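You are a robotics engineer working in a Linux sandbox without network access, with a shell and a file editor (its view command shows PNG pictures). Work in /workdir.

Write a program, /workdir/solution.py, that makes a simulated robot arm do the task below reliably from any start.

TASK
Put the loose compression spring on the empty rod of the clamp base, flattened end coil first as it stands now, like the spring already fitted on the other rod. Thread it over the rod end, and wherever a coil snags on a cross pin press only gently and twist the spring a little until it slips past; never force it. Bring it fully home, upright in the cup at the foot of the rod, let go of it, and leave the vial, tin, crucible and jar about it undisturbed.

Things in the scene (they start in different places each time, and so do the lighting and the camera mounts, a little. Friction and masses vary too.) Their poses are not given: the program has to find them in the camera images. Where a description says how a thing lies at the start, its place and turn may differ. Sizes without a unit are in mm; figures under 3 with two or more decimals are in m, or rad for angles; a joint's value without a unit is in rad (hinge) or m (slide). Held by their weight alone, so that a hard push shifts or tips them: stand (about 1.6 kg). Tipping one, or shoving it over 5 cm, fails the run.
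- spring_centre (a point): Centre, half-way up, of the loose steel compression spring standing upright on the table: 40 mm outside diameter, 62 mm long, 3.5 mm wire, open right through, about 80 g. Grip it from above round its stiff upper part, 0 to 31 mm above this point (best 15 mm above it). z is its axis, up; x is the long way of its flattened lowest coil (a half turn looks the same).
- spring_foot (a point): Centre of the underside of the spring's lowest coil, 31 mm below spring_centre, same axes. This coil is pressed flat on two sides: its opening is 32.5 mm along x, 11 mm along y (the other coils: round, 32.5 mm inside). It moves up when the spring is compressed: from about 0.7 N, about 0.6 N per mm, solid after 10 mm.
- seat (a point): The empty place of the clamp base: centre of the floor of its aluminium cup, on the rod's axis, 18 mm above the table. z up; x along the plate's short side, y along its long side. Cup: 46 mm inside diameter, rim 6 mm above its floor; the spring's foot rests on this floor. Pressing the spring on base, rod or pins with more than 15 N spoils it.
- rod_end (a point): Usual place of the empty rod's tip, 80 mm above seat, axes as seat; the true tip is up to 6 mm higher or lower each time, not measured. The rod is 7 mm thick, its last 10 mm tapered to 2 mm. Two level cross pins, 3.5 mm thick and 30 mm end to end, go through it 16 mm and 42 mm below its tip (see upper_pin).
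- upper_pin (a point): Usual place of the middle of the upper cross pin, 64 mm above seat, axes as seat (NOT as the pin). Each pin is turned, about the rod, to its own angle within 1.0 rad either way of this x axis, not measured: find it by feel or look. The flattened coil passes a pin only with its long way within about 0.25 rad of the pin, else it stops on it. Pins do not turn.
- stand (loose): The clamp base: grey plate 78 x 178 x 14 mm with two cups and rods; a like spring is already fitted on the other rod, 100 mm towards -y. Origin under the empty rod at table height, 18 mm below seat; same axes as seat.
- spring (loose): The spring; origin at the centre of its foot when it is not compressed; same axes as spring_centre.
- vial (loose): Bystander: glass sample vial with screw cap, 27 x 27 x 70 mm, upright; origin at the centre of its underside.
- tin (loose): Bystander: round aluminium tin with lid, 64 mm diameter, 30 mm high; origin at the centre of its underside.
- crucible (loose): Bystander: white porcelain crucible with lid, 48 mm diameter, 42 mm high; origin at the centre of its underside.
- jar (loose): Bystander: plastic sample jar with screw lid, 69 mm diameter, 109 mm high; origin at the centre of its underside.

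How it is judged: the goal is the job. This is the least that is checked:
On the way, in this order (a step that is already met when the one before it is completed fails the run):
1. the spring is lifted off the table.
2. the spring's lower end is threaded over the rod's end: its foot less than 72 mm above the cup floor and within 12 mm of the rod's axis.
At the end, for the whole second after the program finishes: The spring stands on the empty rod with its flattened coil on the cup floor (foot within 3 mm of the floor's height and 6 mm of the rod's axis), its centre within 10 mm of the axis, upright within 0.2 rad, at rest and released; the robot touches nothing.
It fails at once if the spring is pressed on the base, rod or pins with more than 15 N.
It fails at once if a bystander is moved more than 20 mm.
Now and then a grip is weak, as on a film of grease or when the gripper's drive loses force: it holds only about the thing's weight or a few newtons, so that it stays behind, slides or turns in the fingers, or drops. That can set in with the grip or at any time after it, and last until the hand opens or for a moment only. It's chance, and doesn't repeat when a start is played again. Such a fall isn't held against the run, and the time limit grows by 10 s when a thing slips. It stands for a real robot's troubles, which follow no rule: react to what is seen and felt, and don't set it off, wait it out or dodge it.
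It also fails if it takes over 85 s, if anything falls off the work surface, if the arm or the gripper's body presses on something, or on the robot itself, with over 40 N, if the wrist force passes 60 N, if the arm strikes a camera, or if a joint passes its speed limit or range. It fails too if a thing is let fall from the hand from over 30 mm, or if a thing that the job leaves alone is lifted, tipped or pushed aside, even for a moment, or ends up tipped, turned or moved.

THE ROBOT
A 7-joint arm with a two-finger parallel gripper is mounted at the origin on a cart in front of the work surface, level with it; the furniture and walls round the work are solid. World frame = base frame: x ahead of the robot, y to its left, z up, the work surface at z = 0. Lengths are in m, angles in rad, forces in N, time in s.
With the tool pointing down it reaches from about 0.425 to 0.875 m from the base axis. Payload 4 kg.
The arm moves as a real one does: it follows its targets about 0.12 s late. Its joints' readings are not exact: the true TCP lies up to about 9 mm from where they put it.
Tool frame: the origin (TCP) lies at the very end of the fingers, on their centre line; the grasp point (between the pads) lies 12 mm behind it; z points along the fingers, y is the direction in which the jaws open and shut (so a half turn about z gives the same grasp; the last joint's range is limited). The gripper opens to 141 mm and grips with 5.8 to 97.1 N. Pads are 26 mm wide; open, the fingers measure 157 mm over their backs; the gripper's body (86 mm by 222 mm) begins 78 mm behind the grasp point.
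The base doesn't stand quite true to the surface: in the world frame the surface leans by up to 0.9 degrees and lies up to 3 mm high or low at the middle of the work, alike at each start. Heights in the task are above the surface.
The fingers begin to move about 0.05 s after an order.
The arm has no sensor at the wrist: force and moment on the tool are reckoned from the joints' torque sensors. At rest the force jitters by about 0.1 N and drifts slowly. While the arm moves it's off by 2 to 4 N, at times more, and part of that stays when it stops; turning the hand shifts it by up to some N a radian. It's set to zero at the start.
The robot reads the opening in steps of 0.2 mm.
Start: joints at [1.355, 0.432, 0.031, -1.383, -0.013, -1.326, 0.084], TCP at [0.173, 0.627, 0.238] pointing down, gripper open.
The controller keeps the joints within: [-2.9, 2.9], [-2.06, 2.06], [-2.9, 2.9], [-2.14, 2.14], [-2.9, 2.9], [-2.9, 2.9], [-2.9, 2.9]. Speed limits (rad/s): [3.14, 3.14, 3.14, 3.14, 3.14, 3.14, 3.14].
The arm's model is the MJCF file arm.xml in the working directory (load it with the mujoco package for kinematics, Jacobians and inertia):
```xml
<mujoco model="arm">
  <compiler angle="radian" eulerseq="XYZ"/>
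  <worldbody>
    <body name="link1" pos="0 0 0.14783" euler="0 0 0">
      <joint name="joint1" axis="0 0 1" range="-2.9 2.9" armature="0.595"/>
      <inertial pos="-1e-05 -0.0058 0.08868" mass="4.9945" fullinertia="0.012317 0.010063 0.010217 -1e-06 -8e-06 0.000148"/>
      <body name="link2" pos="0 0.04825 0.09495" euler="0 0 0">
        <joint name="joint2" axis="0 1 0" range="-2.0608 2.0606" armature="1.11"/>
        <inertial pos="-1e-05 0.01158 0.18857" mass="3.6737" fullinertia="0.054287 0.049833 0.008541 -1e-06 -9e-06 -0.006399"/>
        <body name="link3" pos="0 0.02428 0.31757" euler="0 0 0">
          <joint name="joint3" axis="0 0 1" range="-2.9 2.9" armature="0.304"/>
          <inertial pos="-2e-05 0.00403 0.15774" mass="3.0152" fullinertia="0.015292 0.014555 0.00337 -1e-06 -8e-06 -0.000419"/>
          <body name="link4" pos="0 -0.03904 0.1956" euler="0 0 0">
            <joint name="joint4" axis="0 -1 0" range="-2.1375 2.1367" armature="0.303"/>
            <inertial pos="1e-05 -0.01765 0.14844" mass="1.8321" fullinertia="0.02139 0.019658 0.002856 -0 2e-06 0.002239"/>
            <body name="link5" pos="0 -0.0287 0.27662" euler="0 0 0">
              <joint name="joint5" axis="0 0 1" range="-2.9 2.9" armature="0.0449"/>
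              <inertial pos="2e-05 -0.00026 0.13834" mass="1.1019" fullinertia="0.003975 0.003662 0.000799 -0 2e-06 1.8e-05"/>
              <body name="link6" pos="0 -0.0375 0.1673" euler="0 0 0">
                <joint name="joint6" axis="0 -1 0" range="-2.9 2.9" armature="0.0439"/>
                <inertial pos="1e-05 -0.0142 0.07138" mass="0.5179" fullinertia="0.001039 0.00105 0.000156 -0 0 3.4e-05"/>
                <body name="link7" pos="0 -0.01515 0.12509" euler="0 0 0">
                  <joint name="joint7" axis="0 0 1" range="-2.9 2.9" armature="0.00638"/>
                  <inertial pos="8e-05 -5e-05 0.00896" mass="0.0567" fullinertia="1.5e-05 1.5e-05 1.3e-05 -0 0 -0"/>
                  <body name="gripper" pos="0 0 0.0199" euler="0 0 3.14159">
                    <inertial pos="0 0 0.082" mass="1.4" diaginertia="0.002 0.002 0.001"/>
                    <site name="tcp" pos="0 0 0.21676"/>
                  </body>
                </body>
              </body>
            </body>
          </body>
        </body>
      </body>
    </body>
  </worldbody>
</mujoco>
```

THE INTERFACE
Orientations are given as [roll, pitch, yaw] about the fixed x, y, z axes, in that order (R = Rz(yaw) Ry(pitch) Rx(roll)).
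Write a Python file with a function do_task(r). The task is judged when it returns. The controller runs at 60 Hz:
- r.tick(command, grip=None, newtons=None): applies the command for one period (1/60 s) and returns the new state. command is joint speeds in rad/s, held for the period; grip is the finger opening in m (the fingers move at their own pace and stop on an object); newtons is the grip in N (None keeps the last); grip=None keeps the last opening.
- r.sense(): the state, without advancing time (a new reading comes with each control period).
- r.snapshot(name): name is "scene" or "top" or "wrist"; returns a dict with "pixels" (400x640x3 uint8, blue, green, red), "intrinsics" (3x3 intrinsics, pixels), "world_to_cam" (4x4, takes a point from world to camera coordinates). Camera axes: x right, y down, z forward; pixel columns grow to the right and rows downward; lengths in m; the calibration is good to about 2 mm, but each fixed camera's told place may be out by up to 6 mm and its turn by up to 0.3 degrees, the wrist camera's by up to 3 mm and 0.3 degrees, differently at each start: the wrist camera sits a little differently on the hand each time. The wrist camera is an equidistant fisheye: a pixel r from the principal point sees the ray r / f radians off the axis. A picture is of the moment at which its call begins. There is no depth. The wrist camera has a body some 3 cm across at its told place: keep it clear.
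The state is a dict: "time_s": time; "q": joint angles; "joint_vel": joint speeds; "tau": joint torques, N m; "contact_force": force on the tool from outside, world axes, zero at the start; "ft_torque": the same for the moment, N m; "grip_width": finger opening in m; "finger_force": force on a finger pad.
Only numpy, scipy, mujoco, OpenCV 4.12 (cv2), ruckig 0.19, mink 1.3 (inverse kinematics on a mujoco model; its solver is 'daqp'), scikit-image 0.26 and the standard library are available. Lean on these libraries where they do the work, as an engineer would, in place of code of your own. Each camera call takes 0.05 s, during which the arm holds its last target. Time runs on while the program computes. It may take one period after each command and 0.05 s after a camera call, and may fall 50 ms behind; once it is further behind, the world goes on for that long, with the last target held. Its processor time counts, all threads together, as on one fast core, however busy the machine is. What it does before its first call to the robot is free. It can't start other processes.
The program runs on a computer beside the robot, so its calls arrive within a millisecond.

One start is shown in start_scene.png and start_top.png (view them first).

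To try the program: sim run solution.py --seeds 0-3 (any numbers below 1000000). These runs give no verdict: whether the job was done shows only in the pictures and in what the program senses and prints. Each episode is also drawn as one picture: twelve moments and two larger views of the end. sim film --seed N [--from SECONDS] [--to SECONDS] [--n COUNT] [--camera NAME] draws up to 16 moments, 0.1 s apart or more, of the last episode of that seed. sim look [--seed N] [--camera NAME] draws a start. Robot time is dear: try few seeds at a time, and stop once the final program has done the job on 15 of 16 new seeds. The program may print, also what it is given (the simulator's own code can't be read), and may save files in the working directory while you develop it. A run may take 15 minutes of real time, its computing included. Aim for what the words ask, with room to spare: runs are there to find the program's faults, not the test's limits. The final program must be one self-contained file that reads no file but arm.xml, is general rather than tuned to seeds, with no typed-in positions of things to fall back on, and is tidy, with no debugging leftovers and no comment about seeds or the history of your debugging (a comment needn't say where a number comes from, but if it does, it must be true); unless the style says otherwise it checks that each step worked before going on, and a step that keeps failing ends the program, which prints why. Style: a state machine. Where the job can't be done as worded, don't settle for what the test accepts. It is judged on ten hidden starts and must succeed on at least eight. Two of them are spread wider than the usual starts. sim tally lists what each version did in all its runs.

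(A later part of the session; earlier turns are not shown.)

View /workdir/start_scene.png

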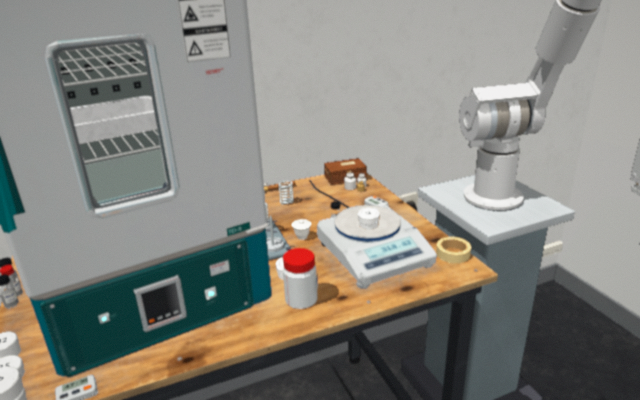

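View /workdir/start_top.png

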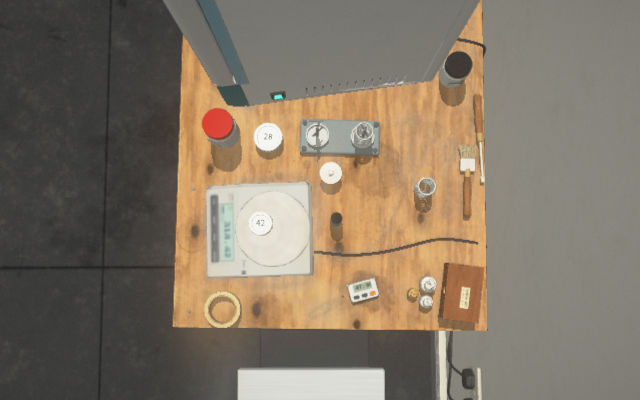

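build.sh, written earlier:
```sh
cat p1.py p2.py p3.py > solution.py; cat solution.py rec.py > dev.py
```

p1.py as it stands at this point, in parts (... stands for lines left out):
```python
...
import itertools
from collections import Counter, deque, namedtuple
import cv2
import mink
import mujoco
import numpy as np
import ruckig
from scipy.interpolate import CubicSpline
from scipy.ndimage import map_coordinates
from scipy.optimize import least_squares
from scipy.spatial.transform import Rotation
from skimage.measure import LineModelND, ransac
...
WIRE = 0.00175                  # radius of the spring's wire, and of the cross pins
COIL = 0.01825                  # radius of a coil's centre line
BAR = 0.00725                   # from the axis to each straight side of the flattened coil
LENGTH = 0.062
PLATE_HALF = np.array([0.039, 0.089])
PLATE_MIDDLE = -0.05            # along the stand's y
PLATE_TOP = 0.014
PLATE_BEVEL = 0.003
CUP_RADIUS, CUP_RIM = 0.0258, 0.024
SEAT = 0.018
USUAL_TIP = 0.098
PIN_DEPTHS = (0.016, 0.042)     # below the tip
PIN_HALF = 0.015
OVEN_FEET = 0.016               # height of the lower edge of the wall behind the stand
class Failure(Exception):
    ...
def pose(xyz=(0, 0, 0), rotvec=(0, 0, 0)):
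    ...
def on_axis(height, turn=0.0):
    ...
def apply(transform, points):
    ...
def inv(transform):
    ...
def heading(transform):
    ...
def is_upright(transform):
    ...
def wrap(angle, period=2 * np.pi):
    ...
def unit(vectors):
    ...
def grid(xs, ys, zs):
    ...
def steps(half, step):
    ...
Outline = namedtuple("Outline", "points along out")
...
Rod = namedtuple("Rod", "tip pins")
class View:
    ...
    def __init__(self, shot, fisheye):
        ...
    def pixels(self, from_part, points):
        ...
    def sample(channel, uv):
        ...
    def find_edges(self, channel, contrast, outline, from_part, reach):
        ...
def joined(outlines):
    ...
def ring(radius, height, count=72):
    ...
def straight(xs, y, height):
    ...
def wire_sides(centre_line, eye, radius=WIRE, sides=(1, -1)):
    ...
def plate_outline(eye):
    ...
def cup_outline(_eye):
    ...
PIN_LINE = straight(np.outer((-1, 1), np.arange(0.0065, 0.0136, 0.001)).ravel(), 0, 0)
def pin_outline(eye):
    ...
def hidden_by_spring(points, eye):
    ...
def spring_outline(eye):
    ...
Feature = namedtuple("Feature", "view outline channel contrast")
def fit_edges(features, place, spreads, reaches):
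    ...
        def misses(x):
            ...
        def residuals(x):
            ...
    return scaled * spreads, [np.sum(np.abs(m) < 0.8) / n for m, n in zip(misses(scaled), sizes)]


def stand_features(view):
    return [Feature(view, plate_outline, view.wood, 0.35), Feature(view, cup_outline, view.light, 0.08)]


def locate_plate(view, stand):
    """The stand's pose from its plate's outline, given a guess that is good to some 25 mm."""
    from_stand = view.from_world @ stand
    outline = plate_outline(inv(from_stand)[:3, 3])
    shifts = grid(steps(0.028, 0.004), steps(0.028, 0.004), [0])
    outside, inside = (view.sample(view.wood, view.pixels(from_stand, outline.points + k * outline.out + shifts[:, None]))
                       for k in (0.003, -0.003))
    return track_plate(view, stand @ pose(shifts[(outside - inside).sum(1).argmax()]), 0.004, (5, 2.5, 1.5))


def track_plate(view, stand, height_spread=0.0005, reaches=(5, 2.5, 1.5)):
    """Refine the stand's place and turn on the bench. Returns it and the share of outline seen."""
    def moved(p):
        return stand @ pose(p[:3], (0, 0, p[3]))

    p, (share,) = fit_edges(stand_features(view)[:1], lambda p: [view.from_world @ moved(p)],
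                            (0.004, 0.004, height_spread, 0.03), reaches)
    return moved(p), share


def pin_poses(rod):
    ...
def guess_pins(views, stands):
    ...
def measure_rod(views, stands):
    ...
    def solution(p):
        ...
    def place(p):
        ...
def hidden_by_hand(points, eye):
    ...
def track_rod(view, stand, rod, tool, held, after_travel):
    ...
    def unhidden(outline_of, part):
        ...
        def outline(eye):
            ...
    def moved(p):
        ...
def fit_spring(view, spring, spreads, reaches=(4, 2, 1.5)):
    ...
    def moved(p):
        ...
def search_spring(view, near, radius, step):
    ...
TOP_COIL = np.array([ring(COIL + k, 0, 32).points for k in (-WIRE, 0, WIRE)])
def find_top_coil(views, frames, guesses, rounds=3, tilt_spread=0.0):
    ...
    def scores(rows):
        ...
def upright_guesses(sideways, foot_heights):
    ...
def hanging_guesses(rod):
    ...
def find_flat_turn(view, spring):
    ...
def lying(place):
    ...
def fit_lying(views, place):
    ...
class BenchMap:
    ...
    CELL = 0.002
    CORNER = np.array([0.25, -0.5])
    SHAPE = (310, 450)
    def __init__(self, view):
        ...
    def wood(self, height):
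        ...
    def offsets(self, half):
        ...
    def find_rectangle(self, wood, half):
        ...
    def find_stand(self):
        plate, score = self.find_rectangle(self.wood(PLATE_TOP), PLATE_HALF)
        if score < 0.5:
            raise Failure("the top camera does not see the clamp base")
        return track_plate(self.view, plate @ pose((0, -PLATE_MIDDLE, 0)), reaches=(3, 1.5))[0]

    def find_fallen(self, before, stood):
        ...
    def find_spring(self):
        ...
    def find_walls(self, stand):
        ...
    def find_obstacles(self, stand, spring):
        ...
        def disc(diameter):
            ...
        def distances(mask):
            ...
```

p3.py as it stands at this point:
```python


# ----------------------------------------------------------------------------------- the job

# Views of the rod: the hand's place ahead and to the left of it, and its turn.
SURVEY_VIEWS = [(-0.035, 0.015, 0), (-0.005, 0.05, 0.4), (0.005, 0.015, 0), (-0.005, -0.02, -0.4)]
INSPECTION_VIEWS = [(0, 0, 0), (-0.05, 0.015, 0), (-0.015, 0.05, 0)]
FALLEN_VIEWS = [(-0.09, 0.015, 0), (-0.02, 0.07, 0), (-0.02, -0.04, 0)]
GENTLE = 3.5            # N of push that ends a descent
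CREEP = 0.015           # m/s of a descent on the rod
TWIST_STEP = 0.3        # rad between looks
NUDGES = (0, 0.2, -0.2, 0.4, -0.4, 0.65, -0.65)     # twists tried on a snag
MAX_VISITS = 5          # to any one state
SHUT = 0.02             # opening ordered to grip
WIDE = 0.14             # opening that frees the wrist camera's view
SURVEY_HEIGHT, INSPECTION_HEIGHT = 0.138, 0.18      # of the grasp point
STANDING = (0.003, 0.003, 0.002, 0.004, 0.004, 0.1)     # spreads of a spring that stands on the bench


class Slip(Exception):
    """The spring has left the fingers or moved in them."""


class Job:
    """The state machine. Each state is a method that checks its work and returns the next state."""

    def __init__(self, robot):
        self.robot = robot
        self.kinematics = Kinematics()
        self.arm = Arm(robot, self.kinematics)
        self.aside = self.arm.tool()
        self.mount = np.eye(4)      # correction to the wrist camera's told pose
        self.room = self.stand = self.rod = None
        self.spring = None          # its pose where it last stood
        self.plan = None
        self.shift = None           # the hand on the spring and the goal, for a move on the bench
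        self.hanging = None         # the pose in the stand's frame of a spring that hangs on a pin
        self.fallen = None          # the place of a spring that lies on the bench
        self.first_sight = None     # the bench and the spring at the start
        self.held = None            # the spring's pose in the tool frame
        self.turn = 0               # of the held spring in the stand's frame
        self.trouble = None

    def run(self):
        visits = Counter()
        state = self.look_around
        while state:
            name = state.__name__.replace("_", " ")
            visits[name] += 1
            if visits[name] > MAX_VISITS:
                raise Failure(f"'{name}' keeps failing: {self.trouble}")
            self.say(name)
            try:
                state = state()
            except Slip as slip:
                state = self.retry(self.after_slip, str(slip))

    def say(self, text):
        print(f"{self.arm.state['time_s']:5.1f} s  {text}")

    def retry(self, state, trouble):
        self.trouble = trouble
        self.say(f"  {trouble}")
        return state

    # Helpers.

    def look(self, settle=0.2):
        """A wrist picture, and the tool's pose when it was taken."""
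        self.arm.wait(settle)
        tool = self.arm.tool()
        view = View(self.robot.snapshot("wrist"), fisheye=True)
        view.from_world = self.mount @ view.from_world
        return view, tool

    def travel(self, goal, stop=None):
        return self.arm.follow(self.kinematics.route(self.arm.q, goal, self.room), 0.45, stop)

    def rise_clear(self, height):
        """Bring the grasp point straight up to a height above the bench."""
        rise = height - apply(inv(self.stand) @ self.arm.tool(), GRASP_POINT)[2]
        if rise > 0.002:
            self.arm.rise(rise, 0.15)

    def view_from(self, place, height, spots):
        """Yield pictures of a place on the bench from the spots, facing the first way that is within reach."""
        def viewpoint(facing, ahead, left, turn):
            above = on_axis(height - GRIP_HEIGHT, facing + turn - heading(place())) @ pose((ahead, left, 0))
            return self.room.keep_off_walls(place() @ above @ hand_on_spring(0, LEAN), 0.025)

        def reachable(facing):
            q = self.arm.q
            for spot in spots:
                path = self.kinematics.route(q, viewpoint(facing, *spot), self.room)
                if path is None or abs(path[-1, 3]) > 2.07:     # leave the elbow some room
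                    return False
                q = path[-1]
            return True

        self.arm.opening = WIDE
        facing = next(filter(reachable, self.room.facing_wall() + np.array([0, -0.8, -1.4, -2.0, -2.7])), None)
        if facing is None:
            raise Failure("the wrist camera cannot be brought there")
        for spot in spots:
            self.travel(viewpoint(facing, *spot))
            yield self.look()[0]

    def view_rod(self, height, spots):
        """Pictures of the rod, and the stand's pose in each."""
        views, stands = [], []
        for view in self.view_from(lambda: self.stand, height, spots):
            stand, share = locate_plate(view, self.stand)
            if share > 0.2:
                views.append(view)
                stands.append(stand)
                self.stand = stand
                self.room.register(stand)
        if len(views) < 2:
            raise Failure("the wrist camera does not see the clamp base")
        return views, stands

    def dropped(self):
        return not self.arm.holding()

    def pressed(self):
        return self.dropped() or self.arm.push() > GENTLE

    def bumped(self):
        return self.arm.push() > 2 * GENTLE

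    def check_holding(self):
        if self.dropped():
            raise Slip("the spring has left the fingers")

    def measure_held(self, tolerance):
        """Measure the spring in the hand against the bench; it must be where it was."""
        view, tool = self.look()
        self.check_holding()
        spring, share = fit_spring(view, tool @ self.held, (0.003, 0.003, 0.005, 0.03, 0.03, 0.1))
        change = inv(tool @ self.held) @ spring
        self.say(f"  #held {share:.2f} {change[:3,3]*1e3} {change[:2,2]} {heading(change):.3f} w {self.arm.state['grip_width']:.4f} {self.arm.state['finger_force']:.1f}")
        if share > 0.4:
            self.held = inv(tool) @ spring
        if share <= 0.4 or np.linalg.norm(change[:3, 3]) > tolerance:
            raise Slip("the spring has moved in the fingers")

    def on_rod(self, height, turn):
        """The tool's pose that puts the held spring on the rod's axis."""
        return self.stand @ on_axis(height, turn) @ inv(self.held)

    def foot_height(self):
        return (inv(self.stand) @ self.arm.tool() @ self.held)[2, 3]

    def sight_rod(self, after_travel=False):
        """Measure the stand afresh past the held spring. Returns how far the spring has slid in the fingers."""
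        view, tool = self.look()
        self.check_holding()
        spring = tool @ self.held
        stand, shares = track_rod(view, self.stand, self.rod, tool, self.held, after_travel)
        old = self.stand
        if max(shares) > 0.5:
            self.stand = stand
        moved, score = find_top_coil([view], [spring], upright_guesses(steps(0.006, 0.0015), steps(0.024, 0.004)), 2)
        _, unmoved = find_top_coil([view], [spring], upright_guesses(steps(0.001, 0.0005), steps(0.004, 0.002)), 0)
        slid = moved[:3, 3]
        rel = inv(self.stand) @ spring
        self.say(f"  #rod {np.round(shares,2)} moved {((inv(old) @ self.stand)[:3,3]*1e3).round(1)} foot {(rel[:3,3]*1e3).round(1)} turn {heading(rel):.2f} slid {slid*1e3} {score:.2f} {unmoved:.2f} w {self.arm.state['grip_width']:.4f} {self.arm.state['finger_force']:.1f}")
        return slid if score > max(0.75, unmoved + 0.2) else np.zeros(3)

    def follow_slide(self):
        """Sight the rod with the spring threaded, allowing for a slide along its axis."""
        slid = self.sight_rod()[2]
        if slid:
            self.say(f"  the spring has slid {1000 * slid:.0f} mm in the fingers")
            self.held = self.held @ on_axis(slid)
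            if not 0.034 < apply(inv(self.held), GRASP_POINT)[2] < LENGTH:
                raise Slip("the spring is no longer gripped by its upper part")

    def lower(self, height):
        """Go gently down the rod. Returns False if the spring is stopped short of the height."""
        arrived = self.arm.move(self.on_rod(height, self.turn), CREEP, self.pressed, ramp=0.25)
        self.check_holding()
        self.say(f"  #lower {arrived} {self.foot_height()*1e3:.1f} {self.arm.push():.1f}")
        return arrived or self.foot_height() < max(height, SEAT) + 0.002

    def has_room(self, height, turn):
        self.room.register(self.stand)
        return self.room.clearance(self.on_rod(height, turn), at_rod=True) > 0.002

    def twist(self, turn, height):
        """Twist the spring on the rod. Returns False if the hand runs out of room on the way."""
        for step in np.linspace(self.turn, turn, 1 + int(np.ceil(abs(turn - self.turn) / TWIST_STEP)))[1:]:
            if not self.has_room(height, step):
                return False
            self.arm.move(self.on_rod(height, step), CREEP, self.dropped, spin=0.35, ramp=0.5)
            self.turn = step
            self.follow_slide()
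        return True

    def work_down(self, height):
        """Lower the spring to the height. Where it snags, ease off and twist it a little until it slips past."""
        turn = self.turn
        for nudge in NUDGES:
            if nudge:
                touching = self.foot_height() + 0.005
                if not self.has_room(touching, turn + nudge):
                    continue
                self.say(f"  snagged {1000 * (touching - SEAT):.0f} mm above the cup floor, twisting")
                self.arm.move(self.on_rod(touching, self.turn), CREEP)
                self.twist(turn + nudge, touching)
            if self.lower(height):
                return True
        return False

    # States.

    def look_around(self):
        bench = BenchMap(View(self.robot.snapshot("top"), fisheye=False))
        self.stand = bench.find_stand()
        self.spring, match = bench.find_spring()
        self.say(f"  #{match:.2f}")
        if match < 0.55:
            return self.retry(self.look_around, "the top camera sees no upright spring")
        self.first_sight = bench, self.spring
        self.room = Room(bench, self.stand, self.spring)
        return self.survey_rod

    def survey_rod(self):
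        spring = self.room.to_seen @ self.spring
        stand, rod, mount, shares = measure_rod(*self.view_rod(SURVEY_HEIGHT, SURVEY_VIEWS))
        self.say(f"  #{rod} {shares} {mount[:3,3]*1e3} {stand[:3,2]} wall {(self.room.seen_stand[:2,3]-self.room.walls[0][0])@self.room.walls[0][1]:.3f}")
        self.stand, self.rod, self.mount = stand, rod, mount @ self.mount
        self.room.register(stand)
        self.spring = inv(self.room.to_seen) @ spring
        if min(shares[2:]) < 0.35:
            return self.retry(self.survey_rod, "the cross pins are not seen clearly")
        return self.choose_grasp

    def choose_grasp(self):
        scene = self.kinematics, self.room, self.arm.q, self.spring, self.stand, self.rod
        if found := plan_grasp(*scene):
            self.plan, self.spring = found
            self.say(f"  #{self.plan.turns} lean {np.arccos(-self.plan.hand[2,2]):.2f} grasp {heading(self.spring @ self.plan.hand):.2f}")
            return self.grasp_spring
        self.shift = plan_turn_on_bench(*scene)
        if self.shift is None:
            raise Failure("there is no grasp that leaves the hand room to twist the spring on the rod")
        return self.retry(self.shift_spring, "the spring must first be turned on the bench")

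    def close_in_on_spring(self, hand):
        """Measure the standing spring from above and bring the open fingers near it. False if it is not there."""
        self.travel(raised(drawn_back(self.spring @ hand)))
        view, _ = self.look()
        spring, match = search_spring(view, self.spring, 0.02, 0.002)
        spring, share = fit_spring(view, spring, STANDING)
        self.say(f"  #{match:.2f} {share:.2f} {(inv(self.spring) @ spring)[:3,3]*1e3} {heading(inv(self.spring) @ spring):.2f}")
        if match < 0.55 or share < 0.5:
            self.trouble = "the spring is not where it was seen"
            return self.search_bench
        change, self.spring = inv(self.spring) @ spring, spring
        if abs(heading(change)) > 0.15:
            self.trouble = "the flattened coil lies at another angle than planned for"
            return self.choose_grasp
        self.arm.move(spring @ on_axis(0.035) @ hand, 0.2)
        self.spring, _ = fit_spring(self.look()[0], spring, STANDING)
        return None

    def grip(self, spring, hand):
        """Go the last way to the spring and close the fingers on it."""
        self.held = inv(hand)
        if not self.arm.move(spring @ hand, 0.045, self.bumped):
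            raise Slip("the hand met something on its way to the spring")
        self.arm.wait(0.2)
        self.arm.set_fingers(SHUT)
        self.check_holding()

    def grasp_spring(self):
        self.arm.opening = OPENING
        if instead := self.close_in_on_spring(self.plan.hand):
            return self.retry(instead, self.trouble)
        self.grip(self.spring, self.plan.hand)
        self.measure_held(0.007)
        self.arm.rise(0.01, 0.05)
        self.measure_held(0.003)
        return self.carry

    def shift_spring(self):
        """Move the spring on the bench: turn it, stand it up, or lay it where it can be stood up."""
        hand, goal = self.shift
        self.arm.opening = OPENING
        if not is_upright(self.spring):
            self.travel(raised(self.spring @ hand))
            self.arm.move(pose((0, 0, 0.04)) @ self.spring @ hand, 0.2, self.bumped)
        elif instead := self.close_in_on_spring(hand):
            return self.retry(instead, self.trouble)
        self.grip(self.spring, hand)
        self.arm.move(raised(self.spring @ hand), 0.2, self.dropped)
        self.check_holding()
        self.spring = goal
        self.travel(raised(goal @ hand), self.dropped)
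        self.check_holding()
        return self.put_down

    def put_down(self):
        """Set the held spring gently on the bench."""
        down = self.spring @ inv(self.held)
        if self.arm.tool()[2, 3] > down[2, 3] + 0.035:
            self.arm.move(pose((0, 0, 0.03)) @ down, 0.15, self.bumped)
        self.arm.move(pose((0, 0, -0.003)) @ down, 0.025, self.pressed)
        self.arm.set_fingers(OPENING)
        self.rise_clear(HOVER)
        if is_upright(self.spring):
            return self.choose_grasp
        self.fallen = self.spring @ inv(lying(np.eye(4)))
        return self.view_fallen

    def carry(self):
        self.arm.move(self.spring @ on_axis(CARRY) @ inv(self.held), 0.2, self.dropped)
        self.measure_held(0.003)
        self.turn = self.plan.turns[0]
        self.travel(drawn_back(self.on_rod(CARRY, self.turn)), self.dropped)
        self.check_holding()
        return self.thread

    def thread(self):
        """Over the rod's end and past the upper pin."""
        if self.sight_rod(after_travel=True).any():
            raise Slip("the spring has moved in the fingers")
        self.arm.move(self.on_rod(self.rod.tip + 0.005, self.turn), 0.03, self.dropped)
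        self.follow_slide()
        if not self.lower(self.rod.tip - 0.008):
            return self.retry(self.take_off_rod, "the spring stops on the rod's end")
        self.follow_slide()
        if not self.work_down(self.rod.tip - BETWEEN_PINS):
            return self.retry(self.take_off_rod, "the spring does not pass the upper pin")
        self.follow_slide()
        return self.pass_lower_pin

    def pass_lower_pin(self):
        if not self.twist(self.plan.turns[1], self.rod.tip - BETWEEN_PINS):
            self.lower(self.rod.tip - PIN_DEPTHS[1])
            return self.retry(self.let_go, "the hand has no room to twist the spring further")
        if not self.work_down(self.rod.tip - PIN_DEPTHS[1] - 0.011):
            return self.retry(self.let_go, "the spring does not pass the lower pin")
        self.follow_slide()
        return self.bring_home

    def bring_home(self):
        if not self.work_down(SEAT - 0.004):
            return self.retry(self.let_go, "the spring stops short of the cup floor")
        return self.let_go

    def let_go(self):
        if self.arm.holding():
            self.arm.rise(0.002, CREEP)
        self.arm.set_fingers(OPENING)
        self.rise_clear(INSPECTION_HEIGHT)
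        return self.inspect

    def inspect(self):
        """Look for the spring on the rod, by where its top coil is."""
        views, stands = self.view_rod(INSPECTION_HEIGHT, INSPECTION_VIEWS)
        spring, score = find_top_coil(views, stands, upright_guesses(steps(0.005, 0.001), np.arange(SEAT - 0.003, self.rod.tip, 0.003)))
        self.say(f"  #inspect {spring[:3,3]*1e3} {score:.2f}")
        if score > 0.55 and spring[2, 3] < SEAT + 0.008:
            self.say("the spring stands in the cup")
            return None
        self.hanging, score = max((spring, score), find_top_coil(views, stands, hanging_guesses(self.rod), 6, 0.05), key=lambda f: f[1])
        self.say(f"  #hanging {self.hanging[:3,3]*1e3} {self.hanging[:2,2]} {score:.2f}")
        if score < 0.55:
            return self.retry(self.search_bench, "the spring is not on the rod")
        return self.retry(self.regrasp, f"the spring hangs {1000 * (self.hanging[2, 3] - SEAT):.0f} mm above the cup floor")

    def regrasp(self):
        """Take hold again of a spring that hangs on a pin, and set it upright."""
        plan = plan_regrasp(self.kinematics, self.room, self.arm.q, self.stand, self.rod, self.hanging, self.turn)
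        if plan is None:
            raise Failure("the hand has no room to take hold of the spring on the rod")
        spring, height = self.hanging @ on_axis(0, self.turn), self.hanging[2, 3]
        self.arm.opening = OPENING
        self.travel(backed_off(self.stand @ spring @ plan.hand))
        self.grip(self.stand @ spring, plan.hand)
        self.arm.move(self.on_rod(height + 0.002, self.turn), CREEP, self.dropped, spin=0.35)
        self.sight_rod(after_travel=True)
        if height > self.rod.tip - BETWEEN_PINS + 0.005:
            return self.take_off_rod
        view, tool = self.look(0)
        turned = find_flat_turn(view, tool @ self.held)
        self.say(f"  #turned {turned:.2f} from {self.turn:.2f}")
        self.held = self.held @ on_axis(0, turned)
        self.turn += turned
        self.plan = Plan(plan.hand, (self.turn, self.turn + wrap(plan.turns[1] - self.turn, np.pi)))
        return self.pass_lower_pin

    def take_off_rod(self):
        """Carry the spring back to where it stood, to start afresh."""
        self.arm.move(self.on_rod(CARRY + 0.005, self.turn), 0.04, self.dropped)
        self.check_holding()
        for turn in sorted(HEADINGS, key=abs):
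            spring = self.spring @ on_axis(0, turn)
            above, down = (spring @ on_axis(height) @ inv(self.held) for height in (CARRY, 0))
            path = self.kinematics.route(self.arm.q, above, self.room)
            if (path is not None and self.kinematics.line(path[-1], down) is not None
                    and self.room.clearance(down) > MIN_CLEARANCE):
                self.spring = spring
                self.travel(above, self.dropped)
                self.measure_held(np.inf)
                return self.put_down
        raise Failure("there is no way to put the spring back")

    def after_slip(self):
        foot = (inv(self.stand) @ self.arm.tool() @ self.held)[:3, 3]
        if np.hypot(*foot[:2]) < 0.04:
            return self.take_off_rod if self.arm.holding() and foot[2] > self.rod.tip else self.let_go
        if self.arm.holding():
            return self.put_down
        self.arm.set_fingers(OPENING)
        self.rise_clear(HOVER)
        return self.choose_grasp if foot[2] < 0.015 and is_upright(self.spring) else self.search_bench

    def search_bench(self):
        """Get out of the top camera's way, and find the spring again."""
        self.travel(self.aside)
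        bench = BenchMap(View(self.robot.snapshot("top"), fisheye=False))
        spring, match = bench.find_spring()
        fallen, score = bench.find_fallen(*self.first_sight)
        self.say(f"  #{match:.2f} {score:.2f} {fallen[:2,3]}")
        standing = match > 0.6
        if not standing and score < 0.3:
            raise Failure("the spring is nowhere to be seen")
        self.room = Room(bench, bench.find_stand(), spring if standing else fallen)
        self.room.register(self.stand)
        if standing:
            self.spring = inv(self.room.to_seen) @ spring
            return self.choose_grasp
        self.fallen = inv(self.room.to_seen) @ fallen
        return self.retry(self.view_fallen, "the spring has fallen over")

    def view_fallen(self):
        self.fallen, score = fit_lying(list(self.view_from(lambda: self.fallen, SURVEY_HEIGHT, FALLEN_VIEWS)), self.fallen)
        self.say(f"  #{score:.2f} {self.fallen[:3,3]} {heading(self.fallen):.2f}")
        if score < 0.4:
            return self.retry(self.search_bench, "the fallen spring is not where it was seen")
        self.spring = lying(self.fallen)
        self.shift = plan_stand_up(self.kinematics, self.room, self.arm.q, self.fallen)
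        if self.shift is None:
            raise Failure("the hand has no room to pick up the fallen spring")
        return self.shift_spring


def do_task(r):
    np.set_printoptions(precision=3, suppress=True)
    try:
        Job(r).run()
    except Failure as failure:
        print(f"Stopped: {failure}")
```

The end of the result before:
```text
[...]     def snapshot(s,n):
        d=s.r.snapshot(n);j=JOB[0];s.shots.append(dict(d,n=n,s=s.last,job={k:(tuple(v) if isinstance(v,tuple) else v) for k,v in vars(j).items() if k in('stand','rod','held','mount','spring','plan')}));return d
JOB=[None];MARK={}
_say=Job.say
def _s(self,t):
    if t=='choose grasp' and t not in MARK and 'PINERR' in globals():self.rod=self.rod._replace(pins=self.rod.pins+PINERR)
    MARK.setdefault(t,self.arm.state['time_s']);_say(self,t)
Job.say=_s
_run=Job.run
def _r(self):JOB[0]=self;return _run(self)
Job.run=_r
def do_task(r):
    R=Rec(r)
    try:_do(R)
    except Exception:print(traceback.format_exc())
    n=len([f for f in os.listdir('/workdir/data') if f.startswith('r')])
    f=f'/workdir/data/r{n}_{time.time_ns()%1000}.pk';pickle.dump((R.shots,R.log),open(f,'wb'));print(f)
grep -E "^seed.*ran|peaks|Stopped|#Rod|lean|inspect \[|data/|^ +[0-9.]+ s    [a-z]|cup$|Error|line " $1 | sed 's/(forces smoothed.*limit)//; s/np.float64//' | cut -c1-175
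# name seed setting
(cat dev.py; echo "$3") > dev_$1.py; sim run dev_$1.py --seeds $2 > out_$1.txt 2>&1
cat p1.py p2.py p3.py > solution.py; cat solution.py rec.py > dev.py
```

```bash
cd /workdir && cat t17.py; ls data | wc -l; ls data | tr '\n' ' '; cat > edit1.py <<'EOF'
import re
def sub(f,a,b):
    s=open(f).read(); assert s.count(a)==1,(f,a,s.count(a)); open(f,'w').write(s.replace(a,b))
s=open('p1.py').read()
a=s[s.index('def locate_plate'):s.index('def track_plate')]
sub('p1.py',a,'''def locate_plate(views, stand):
    """The stand's pose from its plate's outline in all the views, given a guess good to some 25 mm."""
    shifts = grid(steps(0.028, 0.004), steps(0.028, 0.004), [0])
    score = 0
    for view in views:
        from_stand = view.from_world @ stand
        outline = plate_outline(inv(from_stand)[:3, 3])
        for side in (1, -1):
            points = outline.points + side * 0.003 * outline.out + shifts[:, None]
            score += side * view.sample(view.wood, view.pixels(from_stand, points)).sum(1)
    return track_plate(views[-1], stand @ pose(shifts[score.argmax()]))[0]


''')
sub('p1.py','def track_plate(view, stand, height_spread=0.0005, reaches=(5, 2.5, 1.5)):','def track_plate(view, stand, height_spread=0.004, reaches=(5, 2.5, 1.5)):')
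sub('p1.py','plate @ pose((0, -PLATE_MIDDLE, 0)), reaches=(3, 1.5))[0]','plate @ pose((0, -PLATE_MIDDLE, 0)), 0.0005, (3, 1.5))[0]')
s=open('p3.py').read()
a=s[s.index('        views, stands = [], []\n        for view in self.view_from'):s.index('    def dropped')]
sub('p3.py',a,'''        views = []
        for view in self.view_from(lambda: self.stand, height, spots):
            views.append(view)
            if self.rod is None or len(views) == len(spots):    # a spring on the rod can mislead a single view
                self.stand = locate_plate(views, self.stand)
                self.room.register(self.stand)
        fits = [(view, *track_plate(view, self.stand)) for view in views]
        clear = [(view, stand) for view, stand, share in fits if share > 0.2]
        if len(clear) < 2:
            raise Failure("the wrist camera does not see the clamp base")
        return tuple(zip(*clear))

''')
EOF
python edit1.py && sh build.sh
```

```text
exec(open('solution.py').read())
import pickle
np.set_printoptions(precision=2,suppress=True,linewidth=190)
sh,log=pickle.load(open('data/r25_680.pk','rb'));w=[s for s in sh if s['n']=='wrist' and s['s']['time_s']>19][:3];V=[View(s,True) for s in w]
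for v,s in zip(V,w):v.from_world=s['job']['mount']@v.from_world
R=[locate_plate(v,s['job']['stand']) for v,s in zip(V,w)];S=[r[0] for r in R];print([(r[0][:3,3]*1e3,r[1]) for r in R]);rod=Rod(*w[0]['job']['rod'])
for k in([0],[1],[2],[0,1],[1,2],[0,2]):
    h,sc=find_top_coil([V[i] for i in k],[S[i] for i in k],hanging_guesses(rod),6,.05);print(k,h[:3,3]*1e3,apply(h,np.array([0,0,.06]))*1e3,h[:2,2],sc)
sh,log=pickle.load(open('data/e1.pk','rb'));ims=[]
for i in(247,218,201,207):
    s=dict(sh[0]);s['pixels']=cv2.imread(f'looks/top_{i}.png');b=BenchMap(View(s,False));sp,m=b.find_spring();u=b.view.pixels(b.view.from_world,sp[:3,3]+[0,0,.03]);x,y=u.astype(int)
    im=cv2.resize(s['pixels'][y-45:y+45,x-45:x+45],None,fx=5,fy=5,interpolation=cv2.INTER_CUBIC)
    for k in(BAR,-BAR):
        p=[tuple(int(c) for c in (b.view.pixels(b.view.from_world@sp,np.array([t,k,0]))-[x-45,y-45]+.5)*5) for t in(-.03,.03)];cv2.line(im,*p,(0,0,255))
    ims.append(im)
cv2.imwrite('m.png',np.hstack(ims))
30
e1.pk p_1799216444767944866.pk r0_773.pk r10_461.pk r11_599.pk r12_786.pk r13_649.pk r14_10.pk r15_923.pk r16_861.pk r17_119.pk r18_912.pk r19_740.pk r1_260.pk r20_954.pk r21_831.pk r22_671.pk r23_778.pk r24_916.pk r25_680.pk r26_148.pk r27_39.pk r2_80.pk r3_179.pk r4_611.pk r5_557.pk r6_631.pk r7_838.pk r8_355.pk r9_740.pk
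```

```bash
cd /workdir && cat > t18.py <<'EOF'
exec(open('solution.py').read())
import pickle,glob
np.set_printoptions(precision=2,suppress=True,linewidth=190)
def run(w,inc):
    V=[View(s,True) for s in w]
    for v,s in zip(V,w):v.from_world=s['job']['mount']@v.from_world
    st=w[0]['job']['stand']
    if inc:
        for k in range(1,len(V)+1): st=locate_plate(V[:k],st)
    else: st=locate_plate(V,st)
    F=[track_plate(v,st) for v in V]
    return V,[f[0] for f in F],[f[1] for f in F]
for n in range(8,28):
    f=glob.glob(f'data/r{n}_*')[0]
    sh,log=pickle.load(open(f,'rb'));w=[s for s in sh if s['n']=='wrist']
    try:
        V,S,sh_=run(w[:4],1); st,rod,m,shares=measure_rod(V,S)
        print(f,'survey',np.ptp([s[:3,3] for s in S],axis=0)*1e3,np.round(sh_,2),rod.pins-w[4]['job']['rod'][1],round(1e3*(rod.tip-w[4]['job']['rod'][0]),2),shares)
        ww=w[-3:]
        if n==25: ww=[s for s in w if s['s']['time_s']>19][:3]
        V,S,sh_=run(ww,0)
        sp,sc=find_top_coil(V,S,upright_guesses(steps(0.005, 0.001), np.arange(SEAT - 0.003, rod.tip, 0.003)))
        print('     insp',np.ptp([s[:3,3] for s in S],axis=0)*1e3,np.round(sh_,2),sp[:3,3]*1e3,round(sc,2))
        if n==25:
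            h,sc=find_top_coil(V,S,hanging_guesses(rod),6,.05);print(h[:3,3]*1e3,h[:2,2],sc)
    except Exception as e: print(f,repr(e))
EOF
python t18.py
```

```text
data/r8_355.pk survey [3.02 0.49 1.63] [0.84 0.47 0.54 0.85] [ 0. -0.] 0.0 [0.67 0.97 0.96 0.98]
     insp [0.52 0.96 0.24] [0.95 0.91 0.91] [-0.57  0.41 16.23] 0.97
data/r9_740.pk survey [1.33 0.73 1.94] [0.87 0.68 0.74 0.92] [ 0. -0.] 0.0 [0.8  0.95 0.69 0.63]
     insp [0.5  0.47 0.3 ] [0.64 0.84 0.71] [ 0.28 -0.46 18.18] 0.9
data/r10_461.pk survey [2.28 2.04 2.  ] [0.85 0.56 0.52 0.82] [-0.  0.] 0.0 [0.69 0.94 0.77 0.75]
     insp [0.33 0.67 0.27] [0.82 0.91 0.79] [-0.79 -0.39 17.74] 0.91
data/r11_599.pk survey [0.42 0.92 1.49] [0.87 0.72 0.71 0.91] [-0. -0.] 0.0 [0.8  0.96 0.88 0.96]
     insp [0.42 0.36 0.2 ] [0.66 0.84 0.7 ] [ 0.42 -1.93 19.7 ] 0.84
data/r12_786.pk survey [0.74 1.18 1.39] [0.82 0.48 0.49 0.82] [-0. -0.] 0.0 [0.65 0.99 0.95 0.96]
     insp [0.23 0.64 0.61] [0.78 0.82 0.74] [-1.09 -3.06 52.43] 0.3
data/r13_649.pk survey [1.32 0.73 1.9 ] [0.87 0.68 0.74 0.92] [-0. -0.] -0.0 [0.8  0.95 0.69 0.63]
     insp [0.53 0.48 0.45] [0.77 0.82 0.71] [ 1.18 -3.05 55.48] 0.37
data/r14_10.pk survey [1.79 2.23 0.79] [0.9  0.85 0.81 0.91] [-0.42  0.45] 0.0 [0.86 0.91 1.   1.  ]
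     insp [0.3  0.83 0.16] [0.93 0.9  0.91] [-0.15 -0.17 20.14] 0.85
data/r15_923.pk survey [2.37 0.45 1.39] [0.84 0.67 0.71 0.9 ] [-0. -0.] 0.0 [0.78 0.97 0.81 0.66]
     insp [0.23 0.54 0.25] [0.88 0.91 0.83] [-0.87 -0.71 16.28] 0.91
data/r16_861.pk survey [1.32 0.75 1.43] [0.89 0.75 0.73 0.78] [-0. -0.] 0.0 [0.79 0.93 0.95 0.98]
     insp [0.38 0.9  0.89] [0.85 0.9  0.84] [-0.8   0.3  20.97] 0.72
data/r17_119.pk survey [3.06 2.25 1.47] [0.82 0.54 0.53 0.81] [0. 0.] 0.0 [0.67 0.96 0.94 0.97]
     insp [0.24 0.45 0.39] [0.94 0.91 0.92] [-1.66 -0.17 18.6 ] 0.97
data/r18_912.pk survey [1.78 0.75 0.87] [0.86 0.46 0.55 0.86] [-0. -0.] -0.0 [0.68 0.97 0.79 0.79]
     insp [0.52 0.99 0.32] [0.84 0.88 0.8 ] [-0.57 -0.74 17.4 ] 0.91
data/r19_740.pk survey [1.65 0.21 1.08] [0.83 0.51 0.55 0.87] [ 0. -0.] 0.01 [0.69 0.97 0.77 0.65]
     insp [0.38 0.81 0.59] [0.88 0.91 0.83] [-0.95 -0.13 18.97] 0.74
data/r20_954.pk survey [2.75 0.27 0.94] [0.84 0.69 0.7  0.89] [-0. -0.] 0.0 [0.78 0.97 0.79 0.83]
     insp [0.33 0.85 0.82] [0.84 0.92 0.8 ] [-0.89  0.18 17.79] 0.72
data/r21_831.pk survey [3.46 1.96 2.29] [0.81 0.61 0.55 0.86] [-0.  0.] -0.0 [0.7  0.95 0.94 0.8 ]
     insp [0.08 0.66 0.27] [0.58 0.87 0.69] [-0.99 -1.18 18.66] 0.81
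data/r22_671.pk survey [0.33 1.32 0.69] [0.9  0.83 0.75 0.85] [0. 0.] 0.0 [0.84 0.97 0.81 0.73]
     insp [0.33 0.22 0.46] [0.53 0.73 0.58] [-0.16  0.38 14.97] 0.8
data/r23_778.pk survey [2.5  1.55 2.3 ] [0.84 0.64 0.6  0.86] [-0. -0.] 0.0 [0.74 0.98 0.91 0.91]
     insp [0.14 0.8  0.39] [0.9  0.9  0.88] [-1.17  0.62 16.5 ] 0.96
data/r24_916.pk survey [1.32 0.79 2.13] [0.83 0.63 0.52 0.86] [-0.  0.] -0.0 [0.71 0.99 0.91 0.95]
     insp [0.41 0.26 0.26] [0.53 0.67 0.44] [-0.38  0.61 20.5 ] 0.91
data/r25_680.pk survey [0.76 1.21 1.1 ] [0.81 0.49 0.51 0.82] [-0. -0.] 0.0 [0.66 0.98 0.95 0.96]
     insp [0.3  0.76 0.72] [0.59 0.69 0.68] [-2.59  3.86 31.1 ] 0.32
[ 0.54 -3.33 59.29] [-0.17  0.49] 0.9884936
data/r26_148.pk survey [3.46 1.96 2.18] [0.81 0.61 0.55 0.86] [-0.  0.] -0.0 [0.7  0.95 0.95 0.83]
     insp [0.14 0.74 0.01] [0.88 0.85 0.76] [-0.64 -1.26 17.13] 0.89
data/r27_39.pk survey [2.28 2.03 1.98] [0.85 0.56 0.52 0.82] [ 0. -0.] 0.0 [0.69 0.94 0.77 0.74]
     insp [0.43 0.52 0.14] [0.87 0.84 0.76] [-0.88 -0.58 21.41] 0.93
```

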